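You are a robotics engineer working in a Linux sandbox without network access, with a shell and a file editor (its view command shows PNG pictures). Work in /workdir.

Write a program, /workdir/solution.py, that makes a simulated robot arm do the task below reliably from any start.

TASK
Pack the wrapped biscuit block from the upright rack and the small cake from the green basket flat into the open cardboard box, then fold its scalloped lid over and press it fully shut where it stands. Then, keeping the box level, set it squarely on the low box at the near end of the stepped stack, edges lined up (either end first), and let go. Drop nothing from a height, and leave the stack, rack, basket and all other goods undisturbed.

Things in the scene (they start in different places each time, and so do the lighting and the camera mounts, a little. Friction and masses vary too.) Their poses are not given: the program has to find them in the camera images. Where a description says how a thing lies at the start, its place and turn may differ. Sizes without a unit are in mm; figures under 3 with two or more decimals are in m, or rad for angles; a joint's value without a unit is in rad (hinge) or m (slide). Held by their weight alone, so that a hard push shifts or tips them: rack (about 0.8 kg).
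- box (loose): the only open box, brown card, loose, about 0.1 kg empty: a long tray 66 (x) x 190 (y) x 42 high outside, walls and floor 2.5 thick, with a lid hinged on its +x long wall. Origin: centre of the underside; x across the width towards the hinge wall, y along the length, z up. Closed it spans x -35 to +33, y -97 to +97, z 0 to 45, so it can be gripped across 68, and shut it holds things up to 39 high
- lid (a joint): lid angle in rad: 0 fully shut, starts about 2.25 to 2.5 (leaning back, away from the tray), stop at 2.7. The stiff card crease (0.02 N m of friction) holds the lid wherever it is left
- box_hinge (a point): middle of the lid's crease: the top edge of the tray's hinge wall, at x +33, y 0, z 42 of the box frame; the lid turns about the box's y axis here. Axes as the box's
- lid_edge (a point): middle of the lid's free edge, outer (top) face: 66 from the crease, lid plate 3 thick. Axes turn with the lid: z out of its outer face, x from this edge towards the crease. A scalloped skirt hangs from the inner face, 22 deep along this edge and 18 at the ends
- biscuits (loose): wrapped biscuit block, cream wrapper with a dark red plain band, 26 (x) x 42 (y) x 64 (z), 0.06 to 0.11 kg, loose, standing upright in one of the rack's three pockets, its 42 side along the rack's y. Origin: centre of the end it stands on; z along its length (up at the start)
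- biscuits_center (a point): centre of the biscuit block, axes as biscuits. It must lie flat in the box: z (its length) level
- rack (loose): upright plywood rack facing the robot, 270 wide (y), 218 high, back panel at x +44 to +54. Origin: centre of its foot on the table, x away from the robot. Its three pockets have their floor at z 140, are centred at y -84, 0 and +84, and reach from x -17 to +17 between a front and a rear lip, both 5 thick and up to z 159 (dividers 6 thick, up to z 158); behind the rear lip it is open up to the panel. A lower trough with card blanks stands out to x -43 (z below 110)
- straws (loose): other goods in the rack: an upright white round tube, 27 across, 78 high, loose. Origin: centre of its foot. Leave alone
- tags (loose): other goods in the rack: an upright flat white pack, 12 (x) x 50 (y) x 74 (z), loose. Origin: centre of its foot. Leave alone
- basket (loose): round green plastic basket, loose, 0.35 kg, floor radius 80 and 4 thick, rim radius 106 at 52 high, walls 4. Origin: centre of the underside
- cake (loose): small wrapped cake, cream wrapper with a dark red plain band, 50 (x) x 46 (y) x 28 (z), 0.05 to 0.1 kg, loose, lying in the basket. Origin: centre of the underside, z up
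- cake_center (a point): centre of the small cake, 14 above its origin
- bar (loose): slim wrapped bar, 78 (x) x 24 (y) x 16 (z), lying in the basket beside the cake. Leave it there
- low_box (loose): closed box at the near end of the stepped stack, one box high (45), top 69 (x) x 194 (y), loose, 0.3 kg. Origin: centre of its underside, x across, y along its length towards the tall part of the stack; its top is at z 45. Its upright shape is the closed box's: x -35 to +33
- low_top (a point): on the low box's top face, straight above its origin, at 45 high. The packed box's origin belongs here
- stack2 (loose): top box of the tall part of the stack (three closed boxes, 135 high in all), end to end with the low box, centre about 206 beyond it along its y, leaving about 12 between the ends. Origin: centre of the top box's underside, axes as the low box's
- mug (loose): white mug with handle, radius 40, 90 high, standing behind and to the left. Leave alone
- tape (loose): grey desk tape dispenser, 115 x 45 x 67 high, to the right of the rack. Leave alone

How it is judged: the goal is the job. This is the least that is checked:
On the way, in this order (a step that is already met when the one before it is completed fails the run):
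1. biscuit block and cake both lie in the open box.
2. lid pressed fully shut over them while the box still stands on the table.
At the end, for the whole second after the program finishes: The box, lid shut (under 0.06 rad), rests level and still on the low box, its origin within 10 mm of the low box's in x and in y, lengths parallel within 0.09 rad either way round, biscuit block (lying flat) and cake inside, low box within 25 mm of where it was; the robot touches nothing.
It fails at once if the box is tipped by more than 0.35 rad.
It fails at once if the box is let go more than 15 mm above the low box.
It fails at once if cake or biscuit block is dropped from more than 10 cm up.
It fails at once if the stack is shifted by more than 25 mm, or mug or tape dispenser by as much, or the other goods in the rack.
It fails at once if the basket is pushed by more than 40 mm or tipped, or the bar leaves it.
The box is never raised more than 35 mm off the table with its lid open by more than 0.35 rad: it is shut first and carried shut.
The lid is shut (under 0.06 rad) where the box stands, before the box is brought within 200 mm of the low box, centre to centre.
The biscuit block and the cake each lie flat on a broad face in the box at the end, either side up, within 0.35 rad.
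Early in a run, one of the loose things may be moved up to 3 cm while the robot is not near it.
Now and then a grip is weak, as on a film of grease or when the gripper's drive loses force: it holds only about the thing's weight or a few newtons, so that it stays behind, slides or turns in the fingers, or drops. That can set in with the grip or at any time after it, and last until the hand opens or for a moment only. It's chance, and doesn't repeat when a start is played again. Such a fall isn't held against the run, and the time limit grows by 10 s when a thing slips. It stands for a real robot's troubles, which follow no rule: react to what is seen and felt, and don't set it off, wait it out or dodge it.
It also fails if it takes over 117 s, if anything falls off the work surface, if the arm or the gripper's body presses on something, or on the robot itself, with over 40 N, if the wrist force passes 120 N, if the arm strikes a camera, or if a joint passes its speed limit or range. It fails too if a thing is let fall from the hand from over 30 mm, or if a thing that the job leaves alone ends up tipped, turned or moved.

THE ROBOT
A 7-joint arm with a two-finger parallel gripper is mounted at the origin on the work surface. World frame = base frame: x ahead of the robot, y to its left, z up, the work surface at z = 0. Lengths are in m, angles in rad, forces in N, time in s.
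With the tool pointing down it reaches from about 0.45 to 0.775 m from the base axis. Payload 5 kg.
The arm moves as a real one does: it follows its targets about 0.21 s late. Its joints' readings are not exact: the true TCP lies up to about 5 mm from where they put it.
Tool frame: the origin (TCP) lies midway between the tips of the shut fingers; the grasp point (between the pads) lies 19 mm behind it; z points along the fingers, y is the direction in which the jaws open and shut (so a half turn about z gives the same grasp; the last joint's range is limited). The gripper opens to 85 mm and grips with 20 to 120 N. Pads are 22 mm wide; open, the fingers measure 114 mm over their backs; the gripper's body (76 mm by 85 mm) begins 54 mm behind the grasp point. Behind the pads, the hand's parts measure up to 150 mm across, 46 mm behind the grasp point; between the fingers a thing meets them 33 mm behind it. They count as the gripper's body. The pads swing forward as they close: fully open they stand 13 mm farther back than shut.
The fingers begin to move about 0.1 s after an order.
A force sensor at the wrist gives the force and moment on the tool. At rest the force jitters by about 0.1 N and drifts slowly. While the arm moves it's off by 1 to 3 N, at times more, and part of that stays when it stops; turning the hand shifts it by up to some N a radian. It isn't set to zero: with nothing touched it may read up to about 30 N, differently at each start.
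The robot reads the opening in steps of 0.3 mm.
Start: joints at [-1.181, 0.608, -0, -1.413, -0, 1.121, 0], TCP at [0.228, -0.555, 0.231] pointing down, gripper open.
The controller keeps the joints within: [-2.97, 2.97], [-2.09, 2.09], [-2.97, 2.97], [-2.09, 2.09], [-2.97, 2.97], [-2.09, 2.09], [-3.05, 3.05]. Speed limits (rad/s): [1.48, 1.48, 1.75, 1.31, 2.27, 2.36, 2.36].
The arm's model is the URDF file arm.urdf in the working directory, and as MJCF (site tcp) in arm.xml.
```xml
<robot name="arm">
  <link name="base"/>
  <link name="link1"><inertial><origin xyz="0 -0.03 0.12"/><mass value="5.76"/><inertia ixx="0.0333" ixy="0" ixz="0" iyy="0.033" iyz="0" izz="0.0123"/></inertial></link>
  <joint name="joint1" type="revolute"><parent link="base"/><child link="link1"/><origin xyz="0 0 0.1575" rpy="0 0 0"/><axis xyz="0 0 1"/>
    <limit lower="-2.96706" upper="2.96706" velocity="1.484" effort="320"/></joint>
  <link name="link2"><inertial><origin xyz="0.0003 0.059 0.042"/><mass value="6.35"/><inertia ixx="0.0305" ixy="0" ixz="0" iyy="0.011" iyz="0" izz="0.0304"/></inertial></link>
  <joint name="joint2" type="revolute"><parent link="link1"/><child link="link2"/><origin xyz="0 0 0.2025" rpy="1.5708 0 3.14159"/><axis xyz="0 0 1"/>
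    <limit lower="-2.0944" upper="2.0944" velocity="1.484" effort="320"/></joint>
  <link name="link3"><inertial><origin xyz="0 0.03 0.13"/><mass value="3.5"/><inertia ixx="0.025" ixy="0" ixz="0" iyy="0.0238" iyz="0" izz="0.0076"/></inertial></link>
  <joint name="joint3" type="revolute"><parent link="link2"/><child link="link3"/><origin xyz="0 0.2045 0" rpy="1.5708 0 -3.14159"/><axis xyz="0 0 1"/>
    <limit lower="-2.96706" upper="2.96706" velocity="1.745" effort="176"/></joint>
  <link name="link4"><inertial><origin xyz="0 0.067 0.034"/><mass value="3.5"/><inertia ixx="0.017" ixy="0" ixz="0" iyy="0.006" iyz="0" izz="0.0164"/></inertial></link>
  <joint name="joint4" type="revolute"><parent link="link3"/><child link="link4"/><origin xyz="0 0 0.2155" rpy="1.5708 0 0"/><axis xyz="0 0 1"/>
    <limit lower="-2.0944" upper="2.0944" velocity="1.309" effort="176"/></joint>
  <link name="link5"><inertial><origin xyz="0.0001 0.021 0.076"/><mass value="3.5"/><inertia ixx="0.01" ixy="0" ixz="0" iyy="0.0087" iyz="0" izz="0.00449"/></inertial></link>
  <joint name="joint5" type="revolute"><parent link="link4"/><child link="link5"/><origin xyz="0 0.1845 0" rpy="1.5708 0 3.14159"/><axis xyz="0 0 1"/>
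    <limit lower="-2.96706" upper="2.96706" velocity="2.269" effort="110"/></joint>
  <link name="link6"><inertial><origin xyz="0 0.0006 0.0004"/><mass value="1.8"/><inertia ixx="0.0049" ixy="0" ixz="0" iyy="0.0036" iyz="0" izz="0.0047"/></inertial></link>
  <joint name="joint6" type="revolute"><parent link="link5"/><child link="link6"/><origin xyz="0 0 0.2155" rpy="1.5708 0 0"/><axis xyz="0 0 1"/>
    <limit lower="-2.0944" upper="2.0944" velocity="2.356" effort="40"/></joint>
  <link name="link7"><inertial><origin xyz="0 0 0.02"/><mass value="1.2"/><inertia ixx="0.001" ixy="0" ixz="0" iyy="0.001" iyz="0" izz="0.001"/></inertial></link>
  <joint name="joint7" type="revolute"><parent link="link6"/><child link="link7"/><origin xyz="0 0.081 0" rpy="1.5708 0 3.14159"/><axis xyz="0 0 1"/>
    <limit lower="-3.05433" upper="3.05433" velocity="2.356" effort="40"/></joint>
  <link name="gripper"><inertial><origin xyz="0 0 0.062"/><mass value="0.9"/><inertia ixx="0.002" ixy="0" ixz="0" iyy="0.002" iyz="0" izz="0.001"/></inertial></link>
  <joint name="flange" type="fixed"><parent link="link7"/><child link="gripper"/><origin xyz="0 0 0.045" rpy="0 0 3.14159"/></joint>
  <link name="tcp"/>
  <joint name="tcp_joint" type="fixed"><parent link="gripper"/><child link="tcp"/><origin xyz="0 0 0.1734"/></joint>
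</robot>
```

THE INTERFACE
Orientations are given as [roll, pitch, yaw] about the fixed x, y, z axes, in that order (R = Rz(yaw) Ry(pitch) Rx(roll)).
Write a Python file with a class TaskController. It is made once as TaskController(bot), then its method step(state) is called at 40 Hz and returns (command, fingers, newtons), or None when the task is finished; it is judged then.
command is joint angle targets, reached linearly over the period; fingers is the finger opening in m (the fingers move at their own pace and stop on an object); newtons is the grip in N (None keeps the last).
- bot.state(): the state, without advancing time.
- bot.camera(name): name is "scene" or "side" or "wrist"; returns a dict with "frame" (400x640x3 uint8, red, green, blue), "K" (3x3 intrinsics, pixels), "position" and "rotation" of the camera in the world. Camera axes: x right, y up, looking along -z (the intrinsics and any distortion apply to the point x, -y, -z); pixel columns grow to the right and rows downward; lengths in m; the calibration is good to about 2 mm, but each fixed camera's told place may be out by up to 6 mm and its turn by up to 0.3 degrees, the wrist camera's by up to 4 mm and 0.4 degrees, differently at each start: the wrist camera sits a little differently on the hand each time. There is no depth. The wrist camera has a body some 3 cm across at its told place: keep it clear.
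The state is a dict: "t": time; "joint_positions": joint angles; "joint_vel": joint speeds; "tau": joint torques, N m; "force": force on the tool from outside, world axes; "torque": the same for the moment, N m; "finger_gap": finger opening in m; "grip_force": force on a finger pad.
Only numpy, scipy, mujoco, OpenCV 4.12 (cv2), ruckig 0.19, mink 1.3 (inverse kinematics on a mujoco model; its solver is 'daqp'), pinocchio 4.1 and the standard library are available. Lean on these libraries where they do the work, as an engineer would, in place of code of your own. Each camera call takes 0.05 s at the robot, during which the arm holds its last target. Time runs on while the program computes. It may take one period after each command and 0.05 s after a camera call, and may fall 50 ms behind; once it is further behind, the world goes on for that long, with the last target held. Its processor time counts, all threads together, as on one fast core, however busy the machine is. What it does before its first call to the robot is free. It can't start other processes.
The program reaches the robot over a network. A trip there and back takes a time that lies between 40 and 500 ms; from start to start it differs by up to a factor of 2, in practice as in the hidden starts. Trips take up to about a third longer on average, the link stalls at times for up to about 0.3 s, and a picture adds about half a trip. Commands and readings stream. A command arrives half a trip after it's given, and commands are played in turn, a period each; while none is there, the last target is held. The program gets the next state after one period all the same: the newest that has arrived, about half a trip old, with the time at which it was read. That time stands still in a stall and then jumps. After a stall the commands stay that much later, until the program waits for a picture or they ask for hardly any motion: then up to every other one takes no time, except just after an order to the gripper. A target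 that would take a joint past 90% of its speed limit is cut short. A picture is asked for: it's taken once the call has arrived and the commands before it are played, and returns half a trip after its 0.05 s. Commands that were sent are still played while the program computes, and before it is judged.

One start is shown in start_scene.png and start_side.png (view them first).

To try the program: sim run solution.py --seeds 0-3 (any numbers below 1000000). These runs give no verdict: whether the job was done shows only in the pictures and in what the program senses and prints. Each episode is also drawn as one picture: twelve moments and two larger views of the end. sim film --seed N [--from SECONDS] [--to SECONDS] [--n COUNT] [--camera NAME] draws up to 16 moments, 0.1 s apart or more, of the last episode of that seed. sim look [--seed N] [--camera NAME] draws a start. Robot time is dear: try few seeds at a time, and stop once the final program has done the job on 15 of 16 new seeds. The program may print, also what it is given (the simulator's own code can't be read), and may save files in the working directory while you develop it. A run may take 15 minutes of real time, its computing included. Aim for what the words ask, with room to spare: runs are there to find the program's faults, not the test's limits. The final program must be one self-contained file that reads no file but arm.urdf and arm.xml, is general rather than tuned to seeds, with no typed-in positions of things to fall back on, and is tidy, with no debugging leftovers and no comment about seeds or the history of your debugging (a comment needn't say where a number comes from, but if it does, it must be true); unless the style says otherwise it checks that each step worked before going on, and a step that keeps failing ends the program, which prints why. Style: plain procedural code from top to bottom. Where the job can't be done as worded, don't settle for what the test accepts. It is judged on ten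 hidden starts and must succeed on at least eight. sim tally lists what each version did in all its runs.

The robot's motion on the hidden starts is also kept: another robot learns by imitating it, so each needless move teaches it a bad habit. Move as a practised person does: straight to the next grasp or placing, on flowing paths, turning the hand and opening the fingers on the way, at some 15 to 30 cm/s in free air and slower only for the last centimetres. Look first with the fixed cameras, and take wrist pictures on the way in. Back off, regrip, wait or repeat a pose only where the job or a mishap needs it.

View /workdir/start_scene.png

View /workdir/start_side.png

```bash
cd /workdir; ls -la; cat arm.xml; sim --help; nproc; python -V; python -c "import matplotlib; print(matplotlib.__version__)"; pip list 2>/dev/null
```

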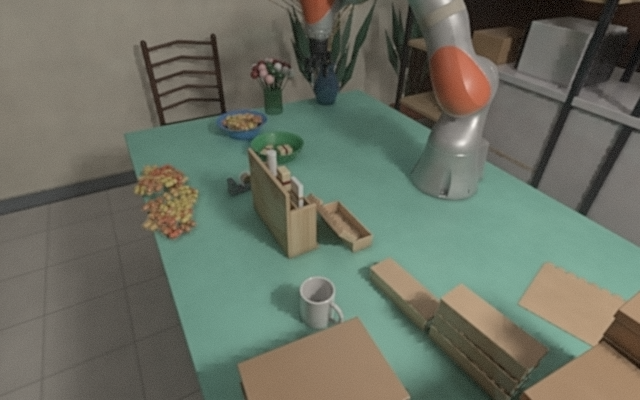

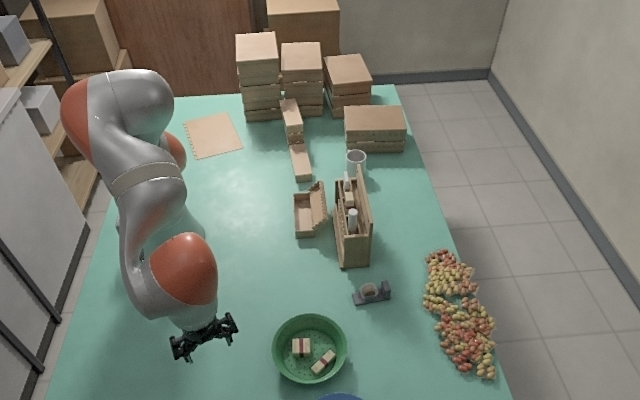

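```text
total 704
drwxr-xr-x  3 agent agent   4096 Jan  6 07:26 .
drwxr-xr-x 23 root  root    4096 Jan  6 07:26 ..
-rw-r--r--  1 agent agent   3293 Jan  1  1970 arm.urdf
-rw-r--r--  1 agent agent   2247 Jan  1  1970 arm.xml
drwxr-xr-x  2 agent agent   4096 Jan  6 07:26 pics
-rw-r--r--  1 agent agent 359021 Jan  1  1970 start_scene.png
-rw-r--r--  1 agent agent 337341 Jan  1  1970 start_side.png
<mujoco model="arm">
  <compiler angle="radian" eulerseq="XYZ"/>
  <worldbody>
    <body name="link1" pos="0 0 0.1575" euler="0 0 0">
      <joint name="joint1" axis="0 0 1" range="-2.96706 2.96706" armature="6.59"/>
      <inertial pos="0 -0.03 0.12" mass="5.76" fullinertia="0.0333 0.033 0.0123 0 0 0"/>
      <body name="link2" pos="0 0 0.2025" euler="1.5708 0 3.14159">
        <joint name="joint2" axis="0 0 1" range="-2.0944 2.0944" armature="6.58"/>
        <inertial pos="0.0003 0.059 0.042" mass="6.35" fullinertia="0.0305 0.011 0.0304 0 0 0"/>
        <body name="link3" pos="0 0.2045 0" euler="1.5708 0 -3.14159">
          <joint name="joint3" axis="0 0 1" range="-2.96706 2.96706" armature="3.12"/>
          <inertial pos="0 0.03 0.13" mass="3.5" fullinertia="0.025 0.0238 0.0076 0 0 0"/>
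          <body name="link4" pos="0 0 0.2155" euler="1.5708 0 0">
            <joint name="joint4" axis="0 0 1" range="-2.0944 2.0944" armature="3.12"/>
            <inertial pos="0 0.067 0.034" mass="3.5" fullinertia="0.017 0.006 0.0164 0 0 0"/>
            <body name="link5" pos="0 0.1845 0" euler="1.5708 0 3.14159">
              <joint name="joint5" axis="0 0 1" range="-2.96706 2.96706" armature="1.76"/>
              <inertial pos="0.0001 0.021 0.076" mass="3.5" fullinertia="0.01 0.0087 0.00449 0 0 0"/>
              <body name="link6" pos="0 0 0.2155" euler="1.5708 0 0">
                <joint name="joint6" axis="0 0 1" range="-2.0944 2.0944" armature="0.512"/>
                <inertial pos="0 0.0006 0.0004" mass="1.8" fullinertia="0.0049 0.0036 0.0047 0 0 0"/>
                <body name="link7" pos="0 0.081 0" euler="1.5708 0 3.14159">
                  <joint name="joint7" axis="0 0 1" range="-3.05433 3.05433" armature="0.504"/>
                  <inertial pos="0 0 0.02" mass="1.2" fullinertia="0.001 0.001 0.001 0 0 0"/>
                  <body name="gripper" pos="0 0 0.045" euler="0 0 3.14159">
                    <inertial pos="0 0 0.062" mass="0.9" diaginertia="0.002 0.002 0.001"/>
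                    <site name="tcp" pos="0 0 0.1734"/>
                  </body>
                </body>
              </body>
            </body>
          </body>
        </body>
      </body>
    </body>
  </worldbody>
</mujoco>usage: sim [-h] {run,look,film,tally} ...

positional arguments:
  {run,look,film,tally}

options:
  -h, --help            show this help message and exit
4
Python 3.13.15
Traceback (most recent call last):
  File "<string>", line 1, in <module>
    import matplotlib; print(matplotlib.__version__)
    ^^^^^^^^^^^^^^^^^
ModuleNotFoundError: No module named 'matplotlib'
```

```bash
cd /workdir; sim run --help; sim look --help; sim film --help; sim tally --help; ls pics; python -c "
import pkgutil;print([m.name for m in pkgutil.iter_modules() if not m.name.startswith('_')][-80:])"; time sim look --seed 1 --camera wrist
```

```text
usage: sim run [-h] [--seeds SEEDS] [--film] program

positional arguments:
  program

options:
  -h, --help     show this help message and exit
  --seeds SEEDS
  --film
usage: sim look [-h] [--seed SEED] [--camera CAMERA]

options:
  -h, --help       show this help message and exit
  --seed SEED
  --camera CAMERA
usage: sim film [-h] [--seed SEED] [--from START] [--to STOP] [--n N]
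                [--camera CAMERA]

options:
  -h, --help       show this help message and exit
  --seed SEED
  --from START
  --to STOP
  --n N
  --camera CAMERA
usage: sim tally [-h] [program]

positional arguments:
  program

options:
  -h, --help  show this help message and exit
['smtplib', 'socket', 'socketserver', 'sqlite3', 'sre_compile', 'sre_constants', 'sre_parse', 'ssl', 'stat', 'statistics', 'string', 'stringprep', 'struct', 'subprocess', 'symtable', 'sysconfig', 'tabnanny', 'tarfile', 'tempfile', 'test', 'textwrap', 'this', 'threading', 'timeit', 'tkinter', 'token', 'tokenize', 'tomllib', 'trace', 'traceback', 'tracemalloc', 'tty', 'turtle', 'turtledemo', 'types', 'typing', 'unittest', 'urllib', 'uuid', 'venv', 'warnings', 'wave', 'weakref', 'webbrowser', 'wsgiref', 'xml', 'xmlrpc', 'zipapp', 'zipfile', 'zipimport', 'zoneinfo', 'array', 'binascii', 'cmath', 'fcntl', 'grp', 'math', 'mmap', 'pyexpat', 'readline', 'resource', 'select', 'syslog', 'termios', 'unicodedata', 'xxlimited', 'xxlimited_35', 'xxsubtype', 'zlib', 'OpenGL', 'PIL', 'absl', 'etils', 'fsspec', 'glfw', 'importlib_resources', 'mujoco', 'numpy', 'scipy', 'zipp']
picture: /workdir/pics/look_1.png

real	0m8.047s
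user	0m0.047s
sys	0m0.016s
```

View /workdir/pics/look_1.png

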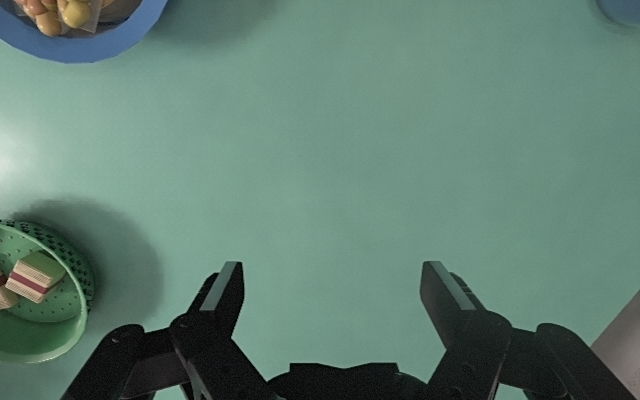

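```bash
cd /workdir; sed -i '/print/d' dev/grab.py; sim run dev/grab.py --seeds 2-11 | grep seed; i=0; for f in $(ls data/start_*.pkl | sort); do mv $f data/s$i.pkl; i=$((i+1)); done
cat > dev/m.py <<'E'
import pickle,cv2,numpy as np
for cam in ('scene','side'):
    ims=[pickle.load(open(f'data/s{i}.pkl','rb'))[cam]['frame'][...,::-1] for i in range(12)]
    cv2.imwrite(f'pics/all_{cam}.png',np.vstack([np.hstack(ims[r*3:r*3+3]) for r in range(4)]))
E
python dev/m.py
```

View /workdir/pics/all_side.png

View /workdir/pics/all_scene.png

```text
seed 2: ran (2.48 s)
seed 3: ran (2.16 s)
seed 4: ran (2.13 s)
seed 5: ran (2.43 s)
seed 6: ran (2.46 s)
seed 7: ran (2.58 s)
seed 8: ran (2.59 s)
seed 9: ran (2.25 s)
seed 10: ran (2.6 s)
seed 11: ran (2.22 s)
```

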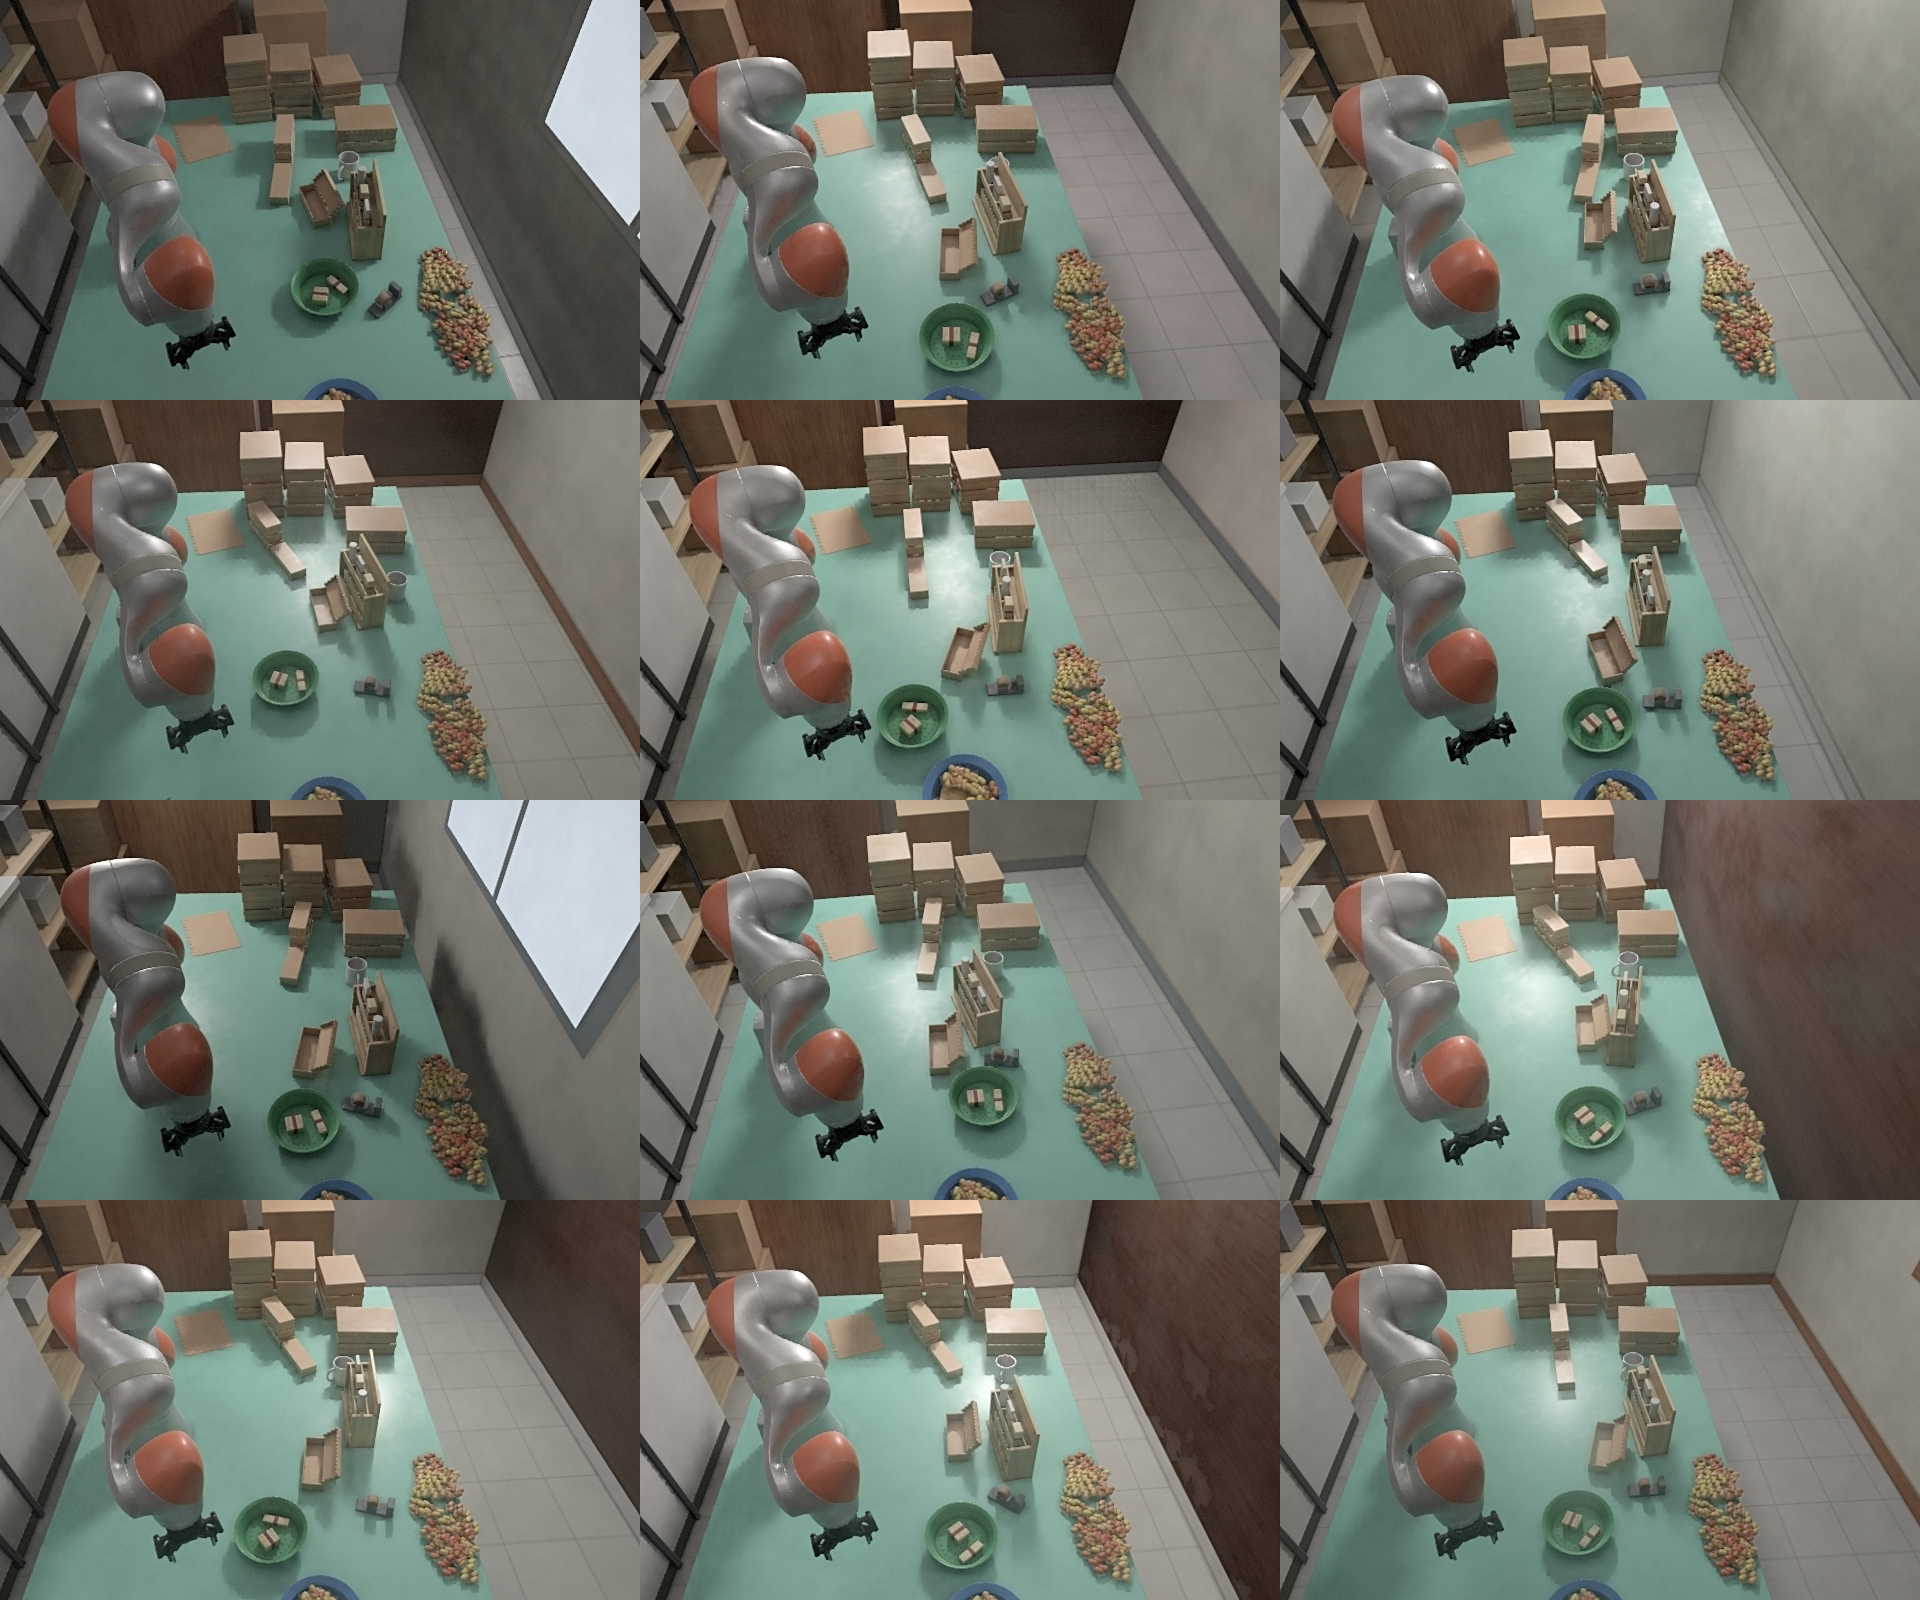

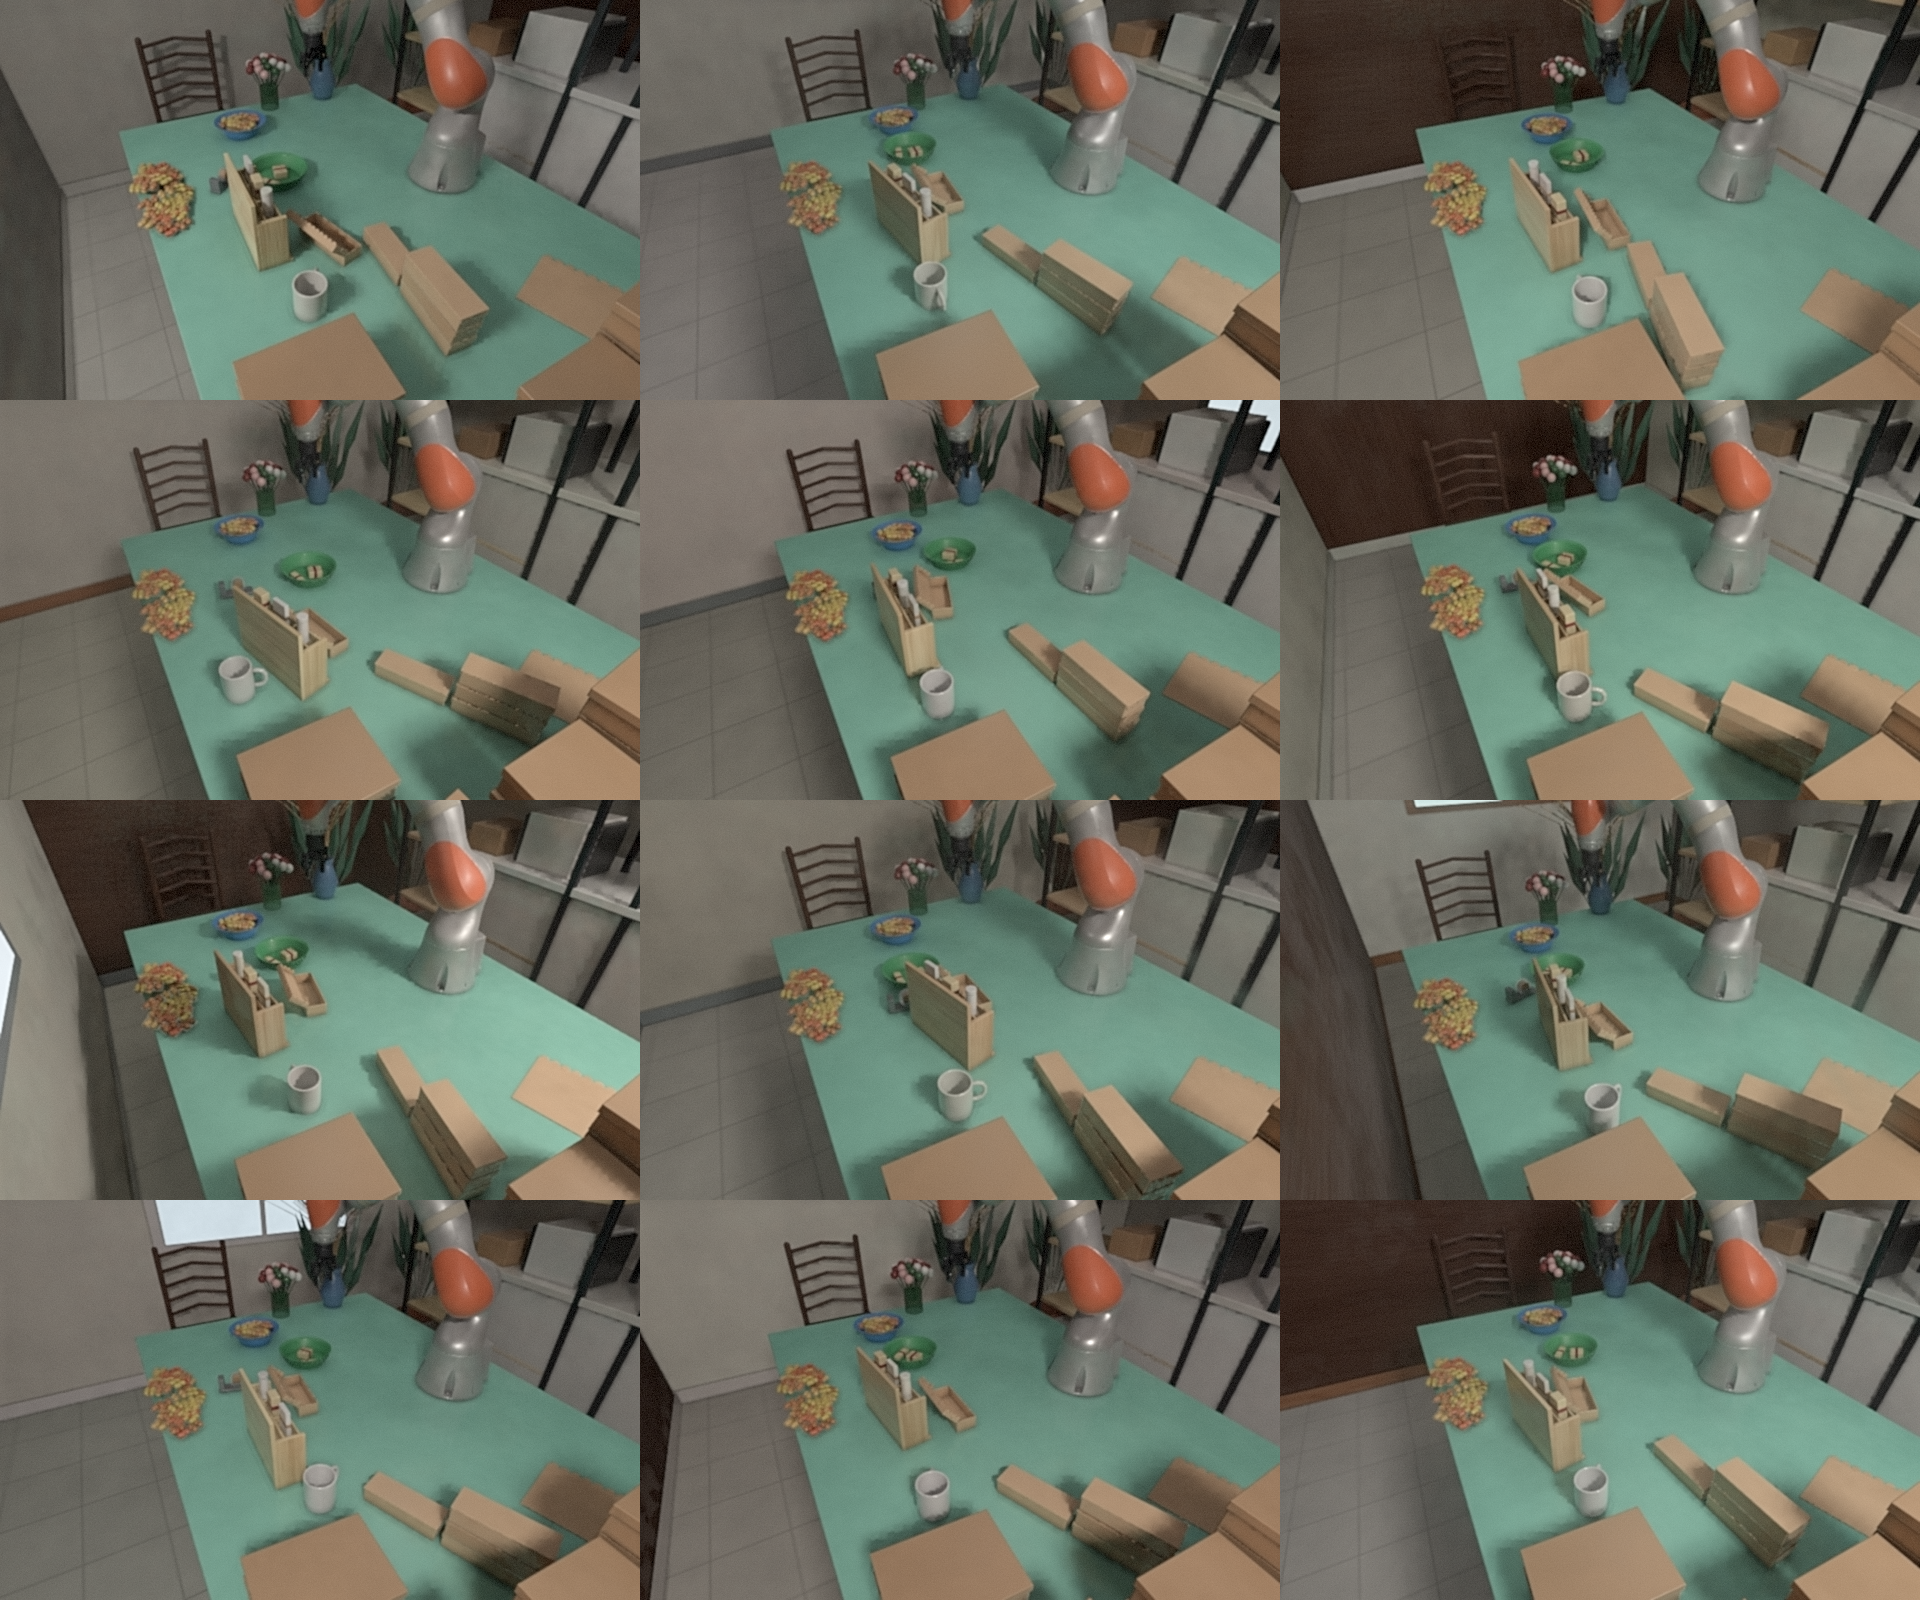

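```bash
cd /workdir; cat > dev/m.py <<'E'
import pickle,cv2,numpy as np
ims=[]
for i in (0,3,7,8,2,4):
    f=pickle.load(open(f'data/s{i}.pkl','rb'))['side']['frame'][...,::-1]
    ims.append(cv2.resize(f[130:290,260:420],None,fx=4,fy=4,interpolation=cv2.INTER_CUBIC))
cv2.imwrite(f'pics/z.png',np.vstack([np.hstack(ims[r*3:r*3+3]) for r in range(2)]))
E
python dev/m.py
```

View /workdir/pics/z.png

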